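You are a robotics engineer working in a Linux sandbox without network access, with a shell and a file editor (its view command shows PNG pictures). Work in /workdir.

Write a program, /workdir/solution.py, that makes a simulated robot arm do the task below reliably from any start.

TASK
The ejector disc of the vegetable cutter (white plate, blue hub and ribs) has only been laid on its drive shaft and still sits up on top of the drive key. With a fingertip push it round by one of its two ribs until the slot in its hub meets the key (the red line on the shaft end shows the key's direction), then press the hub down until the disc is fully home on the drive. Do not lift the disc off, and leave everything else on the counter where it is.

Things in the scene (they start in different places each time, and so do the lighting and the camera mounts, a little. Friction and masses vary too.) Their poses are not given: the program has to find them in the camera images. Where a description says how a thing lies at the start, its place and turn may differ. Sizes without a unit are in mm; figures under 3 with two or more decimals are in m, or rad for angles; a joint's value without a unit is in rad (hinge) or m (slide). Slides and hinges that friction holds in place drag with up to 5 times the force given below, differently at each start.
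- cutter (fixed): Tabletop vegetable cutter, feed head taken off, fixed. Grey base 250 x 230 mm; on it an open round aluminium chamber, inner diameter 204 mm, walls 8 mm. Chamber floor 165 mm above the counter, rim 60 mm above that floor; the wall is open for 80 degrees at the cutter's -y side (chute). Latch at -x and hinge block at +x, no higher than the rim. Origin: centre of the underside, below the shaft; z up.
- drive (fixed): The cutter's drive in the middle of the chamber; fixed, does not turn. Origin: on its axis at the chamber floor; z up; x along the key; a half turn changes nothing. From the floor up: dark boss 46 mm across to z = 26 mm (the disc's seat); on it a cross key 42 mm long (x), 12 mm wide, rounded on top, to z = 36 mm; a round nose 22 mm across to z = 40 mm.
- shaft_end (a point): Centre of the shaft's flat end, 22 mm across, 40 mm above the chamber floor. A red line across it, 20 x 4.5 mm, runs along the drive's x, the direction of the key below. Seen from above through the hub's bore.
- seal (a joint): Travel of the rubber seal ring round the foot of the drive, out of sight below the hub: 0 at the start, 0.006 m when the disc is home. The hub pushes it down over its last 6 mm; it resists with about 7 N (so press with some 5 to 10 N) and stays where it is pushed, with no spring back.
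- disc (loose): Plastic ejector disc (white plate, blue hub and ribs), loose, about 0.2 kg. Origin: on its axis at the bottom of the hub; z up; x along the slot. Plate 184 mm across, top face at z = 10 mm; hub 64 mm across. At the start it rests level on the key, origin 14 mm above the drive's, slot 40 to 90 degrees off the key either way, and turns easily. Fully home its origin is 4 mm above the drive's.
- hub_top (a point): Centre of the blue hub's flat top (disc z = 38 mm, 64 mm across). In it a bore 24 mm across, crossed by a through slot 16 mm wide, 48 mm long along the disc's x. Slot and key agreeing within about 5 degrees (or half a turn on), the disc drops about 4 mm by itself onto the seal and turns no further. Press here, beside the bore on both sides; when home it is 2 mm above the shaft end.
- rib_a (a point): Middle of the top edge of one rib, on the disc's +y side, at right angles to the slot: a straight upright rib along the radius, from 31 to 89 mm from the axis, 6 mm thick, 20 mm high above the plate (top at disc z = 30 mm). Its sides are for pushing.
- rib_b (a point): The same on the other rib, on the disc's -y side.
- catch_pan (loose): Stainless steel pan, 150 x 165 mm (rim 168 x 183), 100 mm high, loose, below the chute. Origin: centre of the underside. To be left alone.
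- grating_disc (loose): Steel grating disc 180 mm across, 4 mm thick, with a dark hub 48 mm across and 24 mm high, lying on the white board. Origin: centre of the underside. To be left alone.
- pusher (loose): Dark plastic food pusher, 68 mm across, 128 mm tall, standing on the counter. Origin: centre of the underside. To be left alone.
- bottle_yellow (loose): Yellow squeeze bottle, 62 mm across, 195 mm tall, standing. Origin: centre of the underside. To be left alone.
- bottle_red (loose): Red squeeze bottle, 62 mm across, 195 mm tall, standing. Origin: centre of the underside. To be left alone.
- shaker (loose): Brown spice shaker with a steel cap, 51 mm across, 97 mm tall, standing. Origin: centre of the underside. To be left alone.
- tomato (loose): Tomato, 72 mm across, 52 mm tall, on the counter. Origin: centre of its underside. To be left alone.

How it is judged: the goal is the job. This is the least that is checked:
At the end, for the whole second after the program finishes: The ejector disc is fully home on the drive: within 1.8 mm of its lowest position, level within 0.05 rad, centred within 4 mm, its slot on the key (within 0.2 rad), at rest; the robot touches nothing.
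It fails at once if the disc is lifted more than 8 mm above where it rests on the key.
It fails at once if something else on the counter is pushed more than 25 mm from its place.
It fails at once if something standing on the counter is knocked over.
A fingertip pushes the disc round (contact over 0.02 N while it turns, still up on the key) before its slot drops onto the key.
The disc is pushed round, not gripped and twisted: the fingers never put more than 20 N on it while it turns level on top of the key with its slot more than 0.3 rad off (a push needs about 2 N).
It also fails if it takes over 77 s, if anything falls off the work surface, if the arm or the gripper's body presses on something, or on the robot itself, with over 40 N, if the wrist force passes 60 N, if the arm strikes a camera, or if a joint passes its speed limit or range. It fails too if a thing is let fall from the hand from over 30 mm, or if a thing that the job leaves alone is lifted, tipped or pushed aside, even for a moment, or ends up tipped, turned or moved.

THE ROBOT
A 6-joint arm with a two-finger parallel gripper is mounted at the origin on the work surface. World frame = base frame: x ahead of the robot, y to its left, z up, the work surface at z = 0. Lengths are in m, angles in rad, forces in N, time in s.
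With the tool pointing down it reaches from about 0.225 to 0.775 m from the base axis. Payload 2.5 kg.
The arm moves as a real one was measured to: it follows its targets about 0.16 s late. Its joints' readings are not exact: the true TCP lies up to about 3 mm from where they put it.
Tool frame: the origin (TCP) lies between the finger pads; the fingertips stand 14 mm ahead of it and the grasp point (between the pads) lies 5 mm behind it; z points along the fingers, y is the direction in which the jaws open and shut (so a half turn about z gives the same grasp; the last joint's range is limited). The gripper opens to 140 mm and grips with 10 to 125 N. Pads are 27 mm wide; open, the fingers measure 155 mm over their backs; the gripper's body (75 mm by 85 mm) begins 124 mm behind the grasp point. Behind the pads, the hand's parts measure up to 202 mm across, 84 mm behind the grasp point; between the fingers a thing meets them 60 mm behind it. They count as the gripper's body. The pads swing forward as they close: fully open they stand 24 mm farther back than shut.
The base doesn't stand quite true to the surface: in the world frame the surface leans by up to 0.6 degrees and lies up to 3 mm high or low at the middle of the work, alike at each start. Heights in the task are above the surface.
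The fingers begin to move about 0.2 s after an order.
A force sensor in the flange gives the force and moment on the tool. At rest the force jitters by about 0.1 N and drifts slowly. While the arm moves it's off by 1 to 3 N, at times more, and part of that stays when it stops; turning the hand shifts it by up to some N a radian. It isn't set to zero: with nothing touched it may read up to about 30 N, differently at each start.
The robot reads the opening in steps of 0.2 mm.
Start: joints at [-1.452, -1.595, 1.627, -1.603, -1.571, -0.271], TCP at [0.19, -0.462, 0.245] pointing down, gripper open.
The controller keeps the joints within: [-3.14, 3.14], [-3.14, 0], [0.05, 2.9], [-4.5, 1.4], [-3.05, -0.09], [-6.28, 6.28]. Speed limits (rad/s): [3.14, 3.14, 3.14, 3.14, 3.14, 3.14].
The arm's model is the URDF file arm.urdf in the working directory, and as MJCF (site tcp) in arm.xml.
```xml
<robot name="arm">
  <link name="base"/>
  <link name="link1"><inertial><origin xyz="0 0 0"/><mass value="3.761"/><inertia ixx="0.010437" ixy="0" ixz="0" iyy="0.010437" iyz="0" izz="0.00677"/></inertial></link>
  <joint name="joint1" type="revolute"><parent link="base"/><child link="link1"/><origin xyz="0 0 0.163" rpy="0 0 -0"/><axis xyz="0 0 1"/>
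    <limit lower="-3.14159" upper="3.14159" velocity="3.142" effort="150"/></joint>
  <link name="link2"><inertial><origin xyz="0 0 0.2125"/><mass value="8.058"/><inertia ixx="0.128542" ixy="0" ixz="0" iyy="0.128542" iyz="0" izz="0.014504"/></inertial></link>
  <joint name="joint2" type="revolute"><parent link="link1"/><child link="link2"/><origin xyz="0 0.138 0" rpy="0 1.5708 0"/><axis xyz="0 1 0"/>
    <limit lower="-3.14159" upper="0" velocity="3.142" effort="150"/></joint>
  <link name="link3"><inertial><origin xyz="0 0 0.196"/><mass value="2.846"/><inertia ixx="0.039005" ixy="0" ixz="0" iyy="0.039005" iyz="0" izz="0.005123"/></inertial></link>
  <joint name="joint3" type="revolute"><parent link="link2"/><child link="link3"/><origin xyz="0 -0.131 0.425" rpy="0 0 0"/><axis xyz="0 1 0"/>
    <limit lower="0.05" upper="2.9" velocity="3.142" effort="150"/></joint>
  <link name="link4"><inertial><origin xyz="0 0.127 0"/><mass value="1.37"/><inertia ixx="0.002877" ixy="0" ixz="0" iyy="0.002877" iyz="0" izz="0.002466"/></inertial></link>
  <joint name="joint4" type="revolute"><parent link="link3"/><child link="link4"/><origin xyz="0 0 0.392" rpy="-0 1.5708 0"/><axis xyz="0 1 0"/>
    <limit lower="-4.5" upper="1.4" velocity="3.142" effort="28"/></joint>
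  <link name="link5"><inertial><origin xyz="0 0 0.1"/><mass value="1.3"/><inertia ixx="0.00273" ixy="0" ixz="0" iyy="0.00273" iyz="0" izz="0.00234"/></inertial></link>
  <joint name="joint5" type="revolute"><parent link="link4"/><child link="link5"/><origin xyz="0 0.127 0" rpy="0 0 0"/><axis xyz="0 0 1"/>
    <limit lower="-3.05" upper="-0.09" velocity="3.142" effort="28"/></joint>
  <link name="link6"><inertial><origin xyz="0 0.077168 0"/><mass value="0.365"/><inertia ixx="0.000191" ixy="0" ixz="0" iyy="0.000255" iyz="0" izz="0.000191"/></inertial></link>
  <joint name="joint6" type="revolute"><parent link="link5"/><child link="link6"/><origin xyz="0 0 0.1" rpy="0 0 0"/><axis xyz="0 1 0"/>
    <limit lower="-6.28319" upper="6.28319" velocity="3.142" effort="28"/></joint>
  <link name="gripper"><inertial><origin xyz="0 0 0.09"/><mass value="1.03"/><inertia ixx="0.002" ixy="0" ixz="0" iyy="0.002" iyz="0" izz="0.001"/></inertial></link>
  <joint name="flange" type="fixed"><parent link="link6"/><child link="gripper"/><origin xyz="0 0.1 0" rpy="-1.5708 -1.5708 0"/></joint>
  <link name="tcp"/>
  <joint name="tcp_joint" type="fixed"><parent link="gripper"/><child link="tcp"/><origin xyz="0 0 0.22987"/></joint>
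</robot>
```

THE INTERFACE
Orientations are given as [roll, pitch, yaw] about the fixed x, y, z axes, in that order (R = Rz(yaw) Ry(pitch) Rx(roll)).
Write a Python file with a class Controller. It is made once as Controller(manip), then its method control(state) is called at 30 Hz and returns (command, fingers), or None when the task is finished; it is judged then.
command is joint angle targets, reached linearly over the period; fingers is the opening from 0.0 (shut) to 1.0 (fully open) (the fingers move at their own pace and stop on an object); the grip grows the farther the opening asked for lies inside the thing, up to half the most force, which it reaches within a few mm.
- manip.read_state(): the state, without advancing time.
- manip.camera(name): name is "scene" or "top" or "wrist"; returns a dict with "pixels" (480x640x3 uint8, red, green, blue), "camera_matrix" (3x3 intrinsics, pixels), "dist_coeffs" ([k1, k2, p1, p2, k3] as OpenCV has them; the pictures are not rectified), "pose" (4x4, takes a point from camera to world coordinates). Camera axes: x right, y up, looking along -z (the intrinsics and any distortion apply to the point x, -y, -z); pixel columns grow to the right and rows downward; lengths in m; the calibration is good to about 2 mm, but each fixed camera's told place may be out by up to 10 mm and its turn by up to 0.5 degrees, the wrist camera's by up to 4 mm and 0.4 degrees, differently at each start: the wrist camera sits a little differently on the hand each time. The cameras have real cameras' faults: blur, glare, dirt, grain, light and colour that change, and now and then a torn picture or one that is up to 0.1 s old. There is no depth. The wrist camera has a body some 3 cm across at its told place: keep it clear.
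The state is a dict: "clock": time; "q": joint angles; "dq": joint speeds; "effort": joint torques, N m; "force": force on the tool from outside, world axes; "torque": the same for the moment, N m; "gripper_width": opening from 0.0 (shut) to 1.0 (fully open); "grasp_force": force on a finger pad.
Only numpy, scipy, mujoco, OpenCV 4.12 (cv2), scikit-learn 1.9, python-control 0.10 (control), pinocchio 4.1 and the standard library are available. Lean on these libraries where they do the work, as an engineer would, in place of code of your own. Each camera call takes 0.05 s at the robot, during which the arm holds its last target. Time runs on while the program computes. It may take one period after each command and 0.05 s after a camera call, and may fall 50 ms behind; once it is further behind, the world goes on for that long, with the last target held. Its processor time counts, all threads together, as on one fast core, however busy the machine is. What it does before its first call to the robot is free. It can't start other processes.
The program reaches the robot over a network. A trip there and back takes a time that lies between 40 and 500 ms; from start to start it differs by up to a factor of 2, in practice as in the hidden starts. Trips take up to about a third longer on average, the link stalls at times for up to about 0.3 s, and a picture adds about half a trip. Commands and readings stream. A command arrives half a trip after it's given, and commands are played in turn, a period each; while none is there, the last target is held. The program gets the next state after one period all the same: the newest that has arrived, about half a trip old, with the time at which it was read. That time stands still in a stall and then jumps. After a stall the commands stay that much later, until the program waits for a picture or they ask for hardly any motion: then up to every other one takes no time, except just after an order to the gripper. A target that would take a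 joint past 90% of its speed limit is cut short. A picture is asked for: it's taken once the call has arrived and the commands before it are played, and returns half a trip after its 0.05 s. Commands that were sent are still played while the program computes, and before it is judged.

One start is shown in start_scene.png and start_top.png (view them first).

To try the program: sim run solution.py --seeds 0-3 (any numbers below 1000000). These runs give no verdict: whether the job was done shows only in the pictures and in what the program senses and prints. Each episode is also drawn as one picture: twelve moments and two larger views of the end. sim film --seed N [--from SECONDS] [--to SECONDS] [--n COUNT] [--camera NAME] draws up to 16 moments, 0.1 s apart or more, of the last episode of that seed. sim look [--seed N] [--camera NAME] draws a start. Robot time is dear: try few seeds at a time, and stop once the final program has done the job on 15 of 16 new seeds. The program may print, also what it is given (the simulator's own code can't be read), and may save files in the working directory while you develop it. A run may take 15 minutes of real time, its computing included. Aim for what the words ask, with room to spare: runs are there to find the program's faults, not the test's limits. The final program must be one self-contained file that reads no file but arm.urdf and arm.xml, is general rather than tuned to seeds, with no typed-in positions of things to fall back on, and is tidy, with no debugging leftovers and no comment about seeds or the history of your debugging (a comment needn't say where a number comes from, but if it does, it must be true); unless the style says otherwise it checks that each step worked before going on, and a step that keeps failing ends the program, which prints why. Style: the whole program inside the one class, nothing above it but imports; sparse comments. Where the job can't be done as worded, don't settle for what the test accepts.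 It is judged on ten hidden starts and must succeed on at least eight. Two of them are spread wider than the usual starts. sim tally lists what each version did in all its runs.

View /workdir/start_scene.png

View /workdir/start_top.png

```bash
cd /workdir; ls -la; cat arm.xml; sim --help; nproc; python3 --version
```

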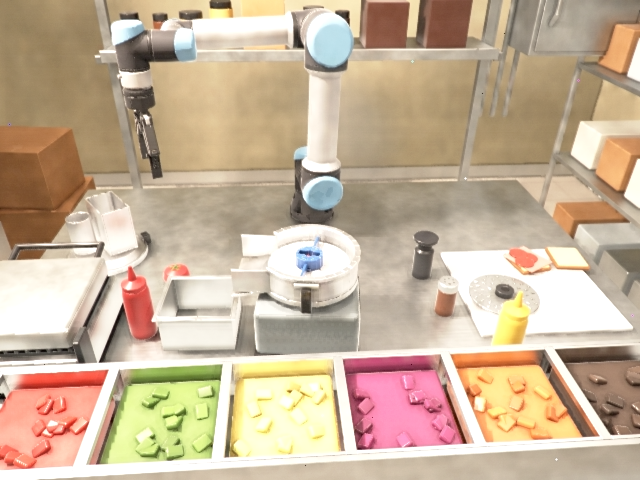

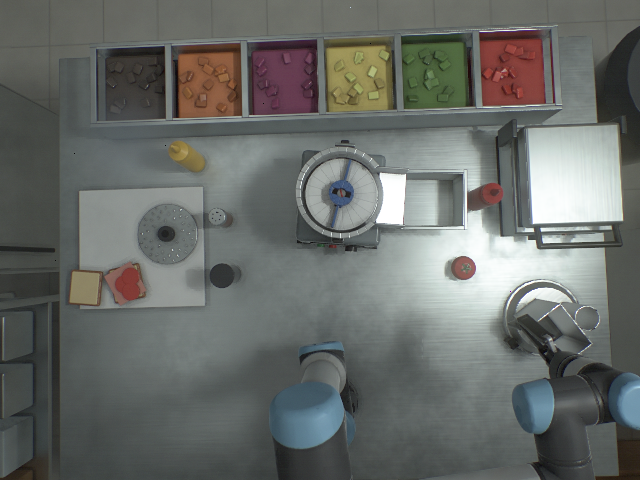

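```text
total 796
drwxr-xr-x  3 agent agent   4096 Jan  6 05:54 .
drwxr-xr-x 23 root  root    4096 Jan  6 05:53 ..
-rw-r--r--  1 agent agent   2854 Jan  1  1970 arm.urdf
-rw-r--r--  1 agent agent   1910 Jan  1  1970 arm.xml
drwxr-xr-x  2 agent agent   4096 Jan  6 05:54 pics
-rw-r--r--  1 agent agent 390803 Jan  1  1970 start_scene.png
-rw-r--r--  1 agent agent 399201 Jan  1  1970 start_top.png
<mujoco model="arm">
  <compiler angle="radian" eulerseq="XYZ"/>
  <worldbody>
    <body name="link1" pos="0 0 0.163" euler="0 0 -0">
      <joint name="joint1" axis="0 0 1" range="-3.14159 3.14159" armature="2.92"/>
      <inertial pos="0 0 0" mass="3.761" fullinertia="0.010437 0.010437 0.00677 0 0 0"/>
      <body name="link2" pos="0 0.138 0" euler="0 1.5708 0">
        <joint name="joint2" axis="0 1 0" range="-3.14159 0" armature="2.93"/>
        <inertial pos="0 0 0.2125" mass="8.058" fullinertia="0.128542 0.128542 0.014504 0 0 0"/>
        <body name="link3" pos="0 -0.131 0.425" euler="0 0 0">
          <joint name="joint3" axis="0 1 0" range="0.05 2.9" armature="2.59"/>
          <inertial pos="0 0 0.196" mass="2.846" fullinertia="0.039005 0.039005 0.005123 0 0 0"/>
          <body name="link4" pos="0 0 0.392" euler="-0 1.5708 0">
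            <joint name="joint4" axis="0 1 0" range="-4.5 1.4" armature="0.304"/>
            <inertial pos="0 0.127 0" mass="1.37" fullinertia="0.002877 0.002877 0.002466 0 0 0"/>
            <body name="link5" pos="0 0.127 0" euler="0 0 0">
              <joint name="joint5" axis="0 0 1" range="-3.05 -0.09" armature="0.299"/>
              <inertial pos="0 0 0.1" mass="1.3" fullinertia="0.00273 0.00273 0.00234 0 0 0"/>
              <body name="link6" pos="0 0 0.1" euler="0 0 0">
                <joint name="joint6" axis="0 1 0" range="-6.28319 6.28319" armature="0.292"/>
                <inertial pos="0 0.077168 0" mass="0.365" fullinertia="0.000191 0.000255 0.000191 0 0 0"/>
                <body name="gripper" pos="0 0.1 0" euler="-1.5708 -1.5708 0">
                  <inertial pos="0 0 0.090" mass="1.03" diaginertia="0.002 0.002 0.001"/>
                  <site name="tcp" pos="0 0 0.22987"/>
                </body>
              </body>
            </body>
          </body>
        </body>
      </body>
    </body>
  </worldbody>
</mujoco>usage: sim [-h] {run,look,film,tally} ...

positional arguments:
  {run,look,film,tally}

options:
  -h, --help            show this help message and exit
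4
Python 3.13.15
```

```bash
cd /workdir; for c in run look film tally; do sim $c --help; done; ls pics; sim look --seed 1 --camera wrist; sim look --seed 1 --camera top;sim look --seed 2 --camera top; ls pics
```

```text
usage: sim run [-h] [--seeds SEEDS] [--film] program

positional arguments:
  program

options:
  -h, --help     show this help message and exit
  --seeds SEEDS
  --film
usage: sim look [-h] [--seed SEED] [--camera CAMERA]

options:
  -h, --help       show this help message and exit
  --seed SEED
  --camera CAMERA
usage: sim film [-h] [--seed SEED] [--from START] [--to STOP] [--n N]
                [--camera CAMERA]

options:
  -h, --help       show this help message and exit
  --seed SEED
  --from START
  --to STOP
  --n N
  --camera CAMERA
usage: sim tally [-h] [program]

positional arguments:
  program

options:
  -h, --help  show this help message and exit
picture: /workdir/pics/look_1.png
picture: /workdir/pics/look_2.png
picture: /workdir/pics/look_3.png
look_1.png
look_2.png
look_3.png
```

View /workdir/pics/look_1.png

View /workdir/pics/look_2.png

View /workdir/pics/look_3.png

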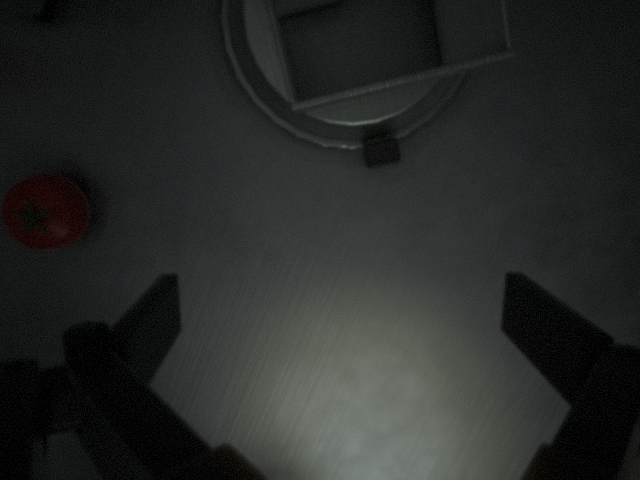

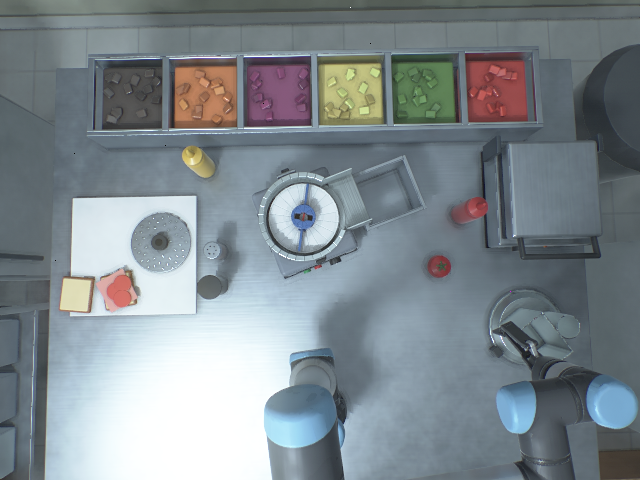

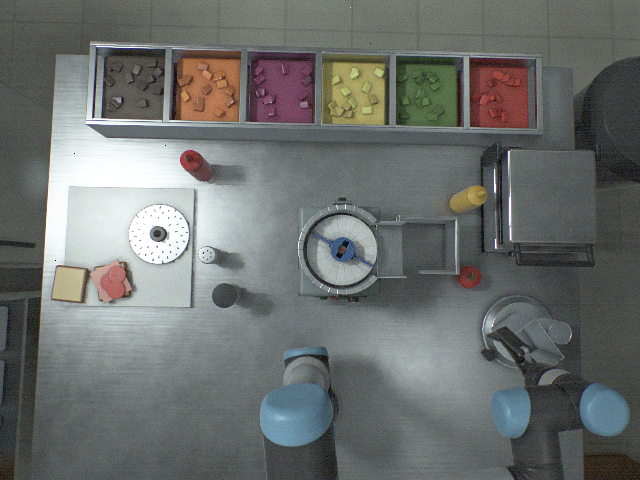

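```bash
mkdir -p /workdir/dev; cd /workdir; cat > dev/probe0.py <<'E'
import numpy as np, pickle, mujoco
class Controller:
    def __init__(s, manip):
        s.m=manip
        s.M=mujoco.MjModel.from_xml_path('arm.xml'); s.D=mujoco.MjData(s.M)
    def control(s, st):
        np.set_printoptions(precision=4,suppress=True)
        print(st)
        s.D.qpos[:]=st['q']; mujoco.mj_kinematics(s.M,s.D)
        T=np.eye(4);T[:3,:3]=s.D.site_xmat[0].reshape(3,3);T[:3,3]=s.D.site_xpos[0]
        print(T)
        for n in ['scene','top','wrist']:
            c=s.m.camera(n); print(n,c['camera_matrix'],c['dist_coeffs'],c['pose'],s.m.read_state()['clock'],sep='\n')
        print(np.linalg.inv(T)@c['pose'])
        return None
E
sim run dev/probe0.py --seeds 0
```

```text
seed 0: ran (1.93 s)
  peaks (forces smoothed over 0.04 s; joint_speed as a share of its limit): {'wrist_N': 0.02, 'joint_speed': 0.0}
  printed:
    {'clock': 0.0, 'q': array([-1.4523, -1.5945,  1.6272, -1.6035, -1.5708, -0.2714]), 'dq': array([ 0.0009, -0.0008, -0.0032, -0.0005, -0.0027, -0.    ]), 'effort': array([ -0.0478, -22.2332, -23.7171,  -2.6711,  -0.008 ,   0.0099]), 'force': array([ 3.0039,  5.299 , -8.8455]), 'torque': array([ 0.1707, -0.0191,  0.0473]), 'grasp_force': 0.0, 'gripper_width': 0.9994285714285712}
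    [[ 0.38   -0.925  -0.      0.19  ]
     [-0.925  -0.38    0.     -0.4625]
     [-0.     -0.     -1.      0.2452]
     [ 0.      0.      0.      1.    ]]
    scene
    [[509.1   0.  317.3]
     [  0.  509.1 246.6]
     [  0.    0.    1. ]]
    [-0.0003  0.      0.      0.      0.    ]
    [[ 0.0913 -0.5645  0.8204  1.5305]
     [ 0.9957  0.041  -0.0825 -0.101 ]
     [ 0.0129  0.8244  0.5658  0.8689]
     [ 0.      0.      0.      1.    ]]
    0.15
    top
    [[426.07    0.    319.585]
     [  0.    426.07  239.695]
     [  0.      0.      1.   ]]
    [0. 0. 0. 0. 0.]
    [[-0.0102  0.9978 -0.0662  0.4203]
     [-0.9999 -0.0104 -0.0021 -0.0146]
     [-0.0028  0.0661  0.9978  1.2833]
     [ 0.      0.      0.      1.    ]]
    0.3833
    wrist
    [[487.5467   0.     307.5267]
     [  0.     487.5467 231.7667]
     [  0.       0.       1.    ]]
    [0. 0. 0. 0. 0.]
    [[-0.9254  0.369   0.0866  0.234 ]
     [-0.3791 -0.9008 -0.2118 -0.5266]
     [-0.0002 -0.2288  0.9735  0.4559]
     [ 0.      0.      0.      1.    ]]
    0.5833
    [[-0.001   0.9735  0.2288  0.076 ]
     [ 1.      0.001   0.0004 -0.0164]
     [ 0.0001  0.2288 -0.9735 -0.2107]
     [ 0.      0.      0.      1.    ]]
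1 run
```

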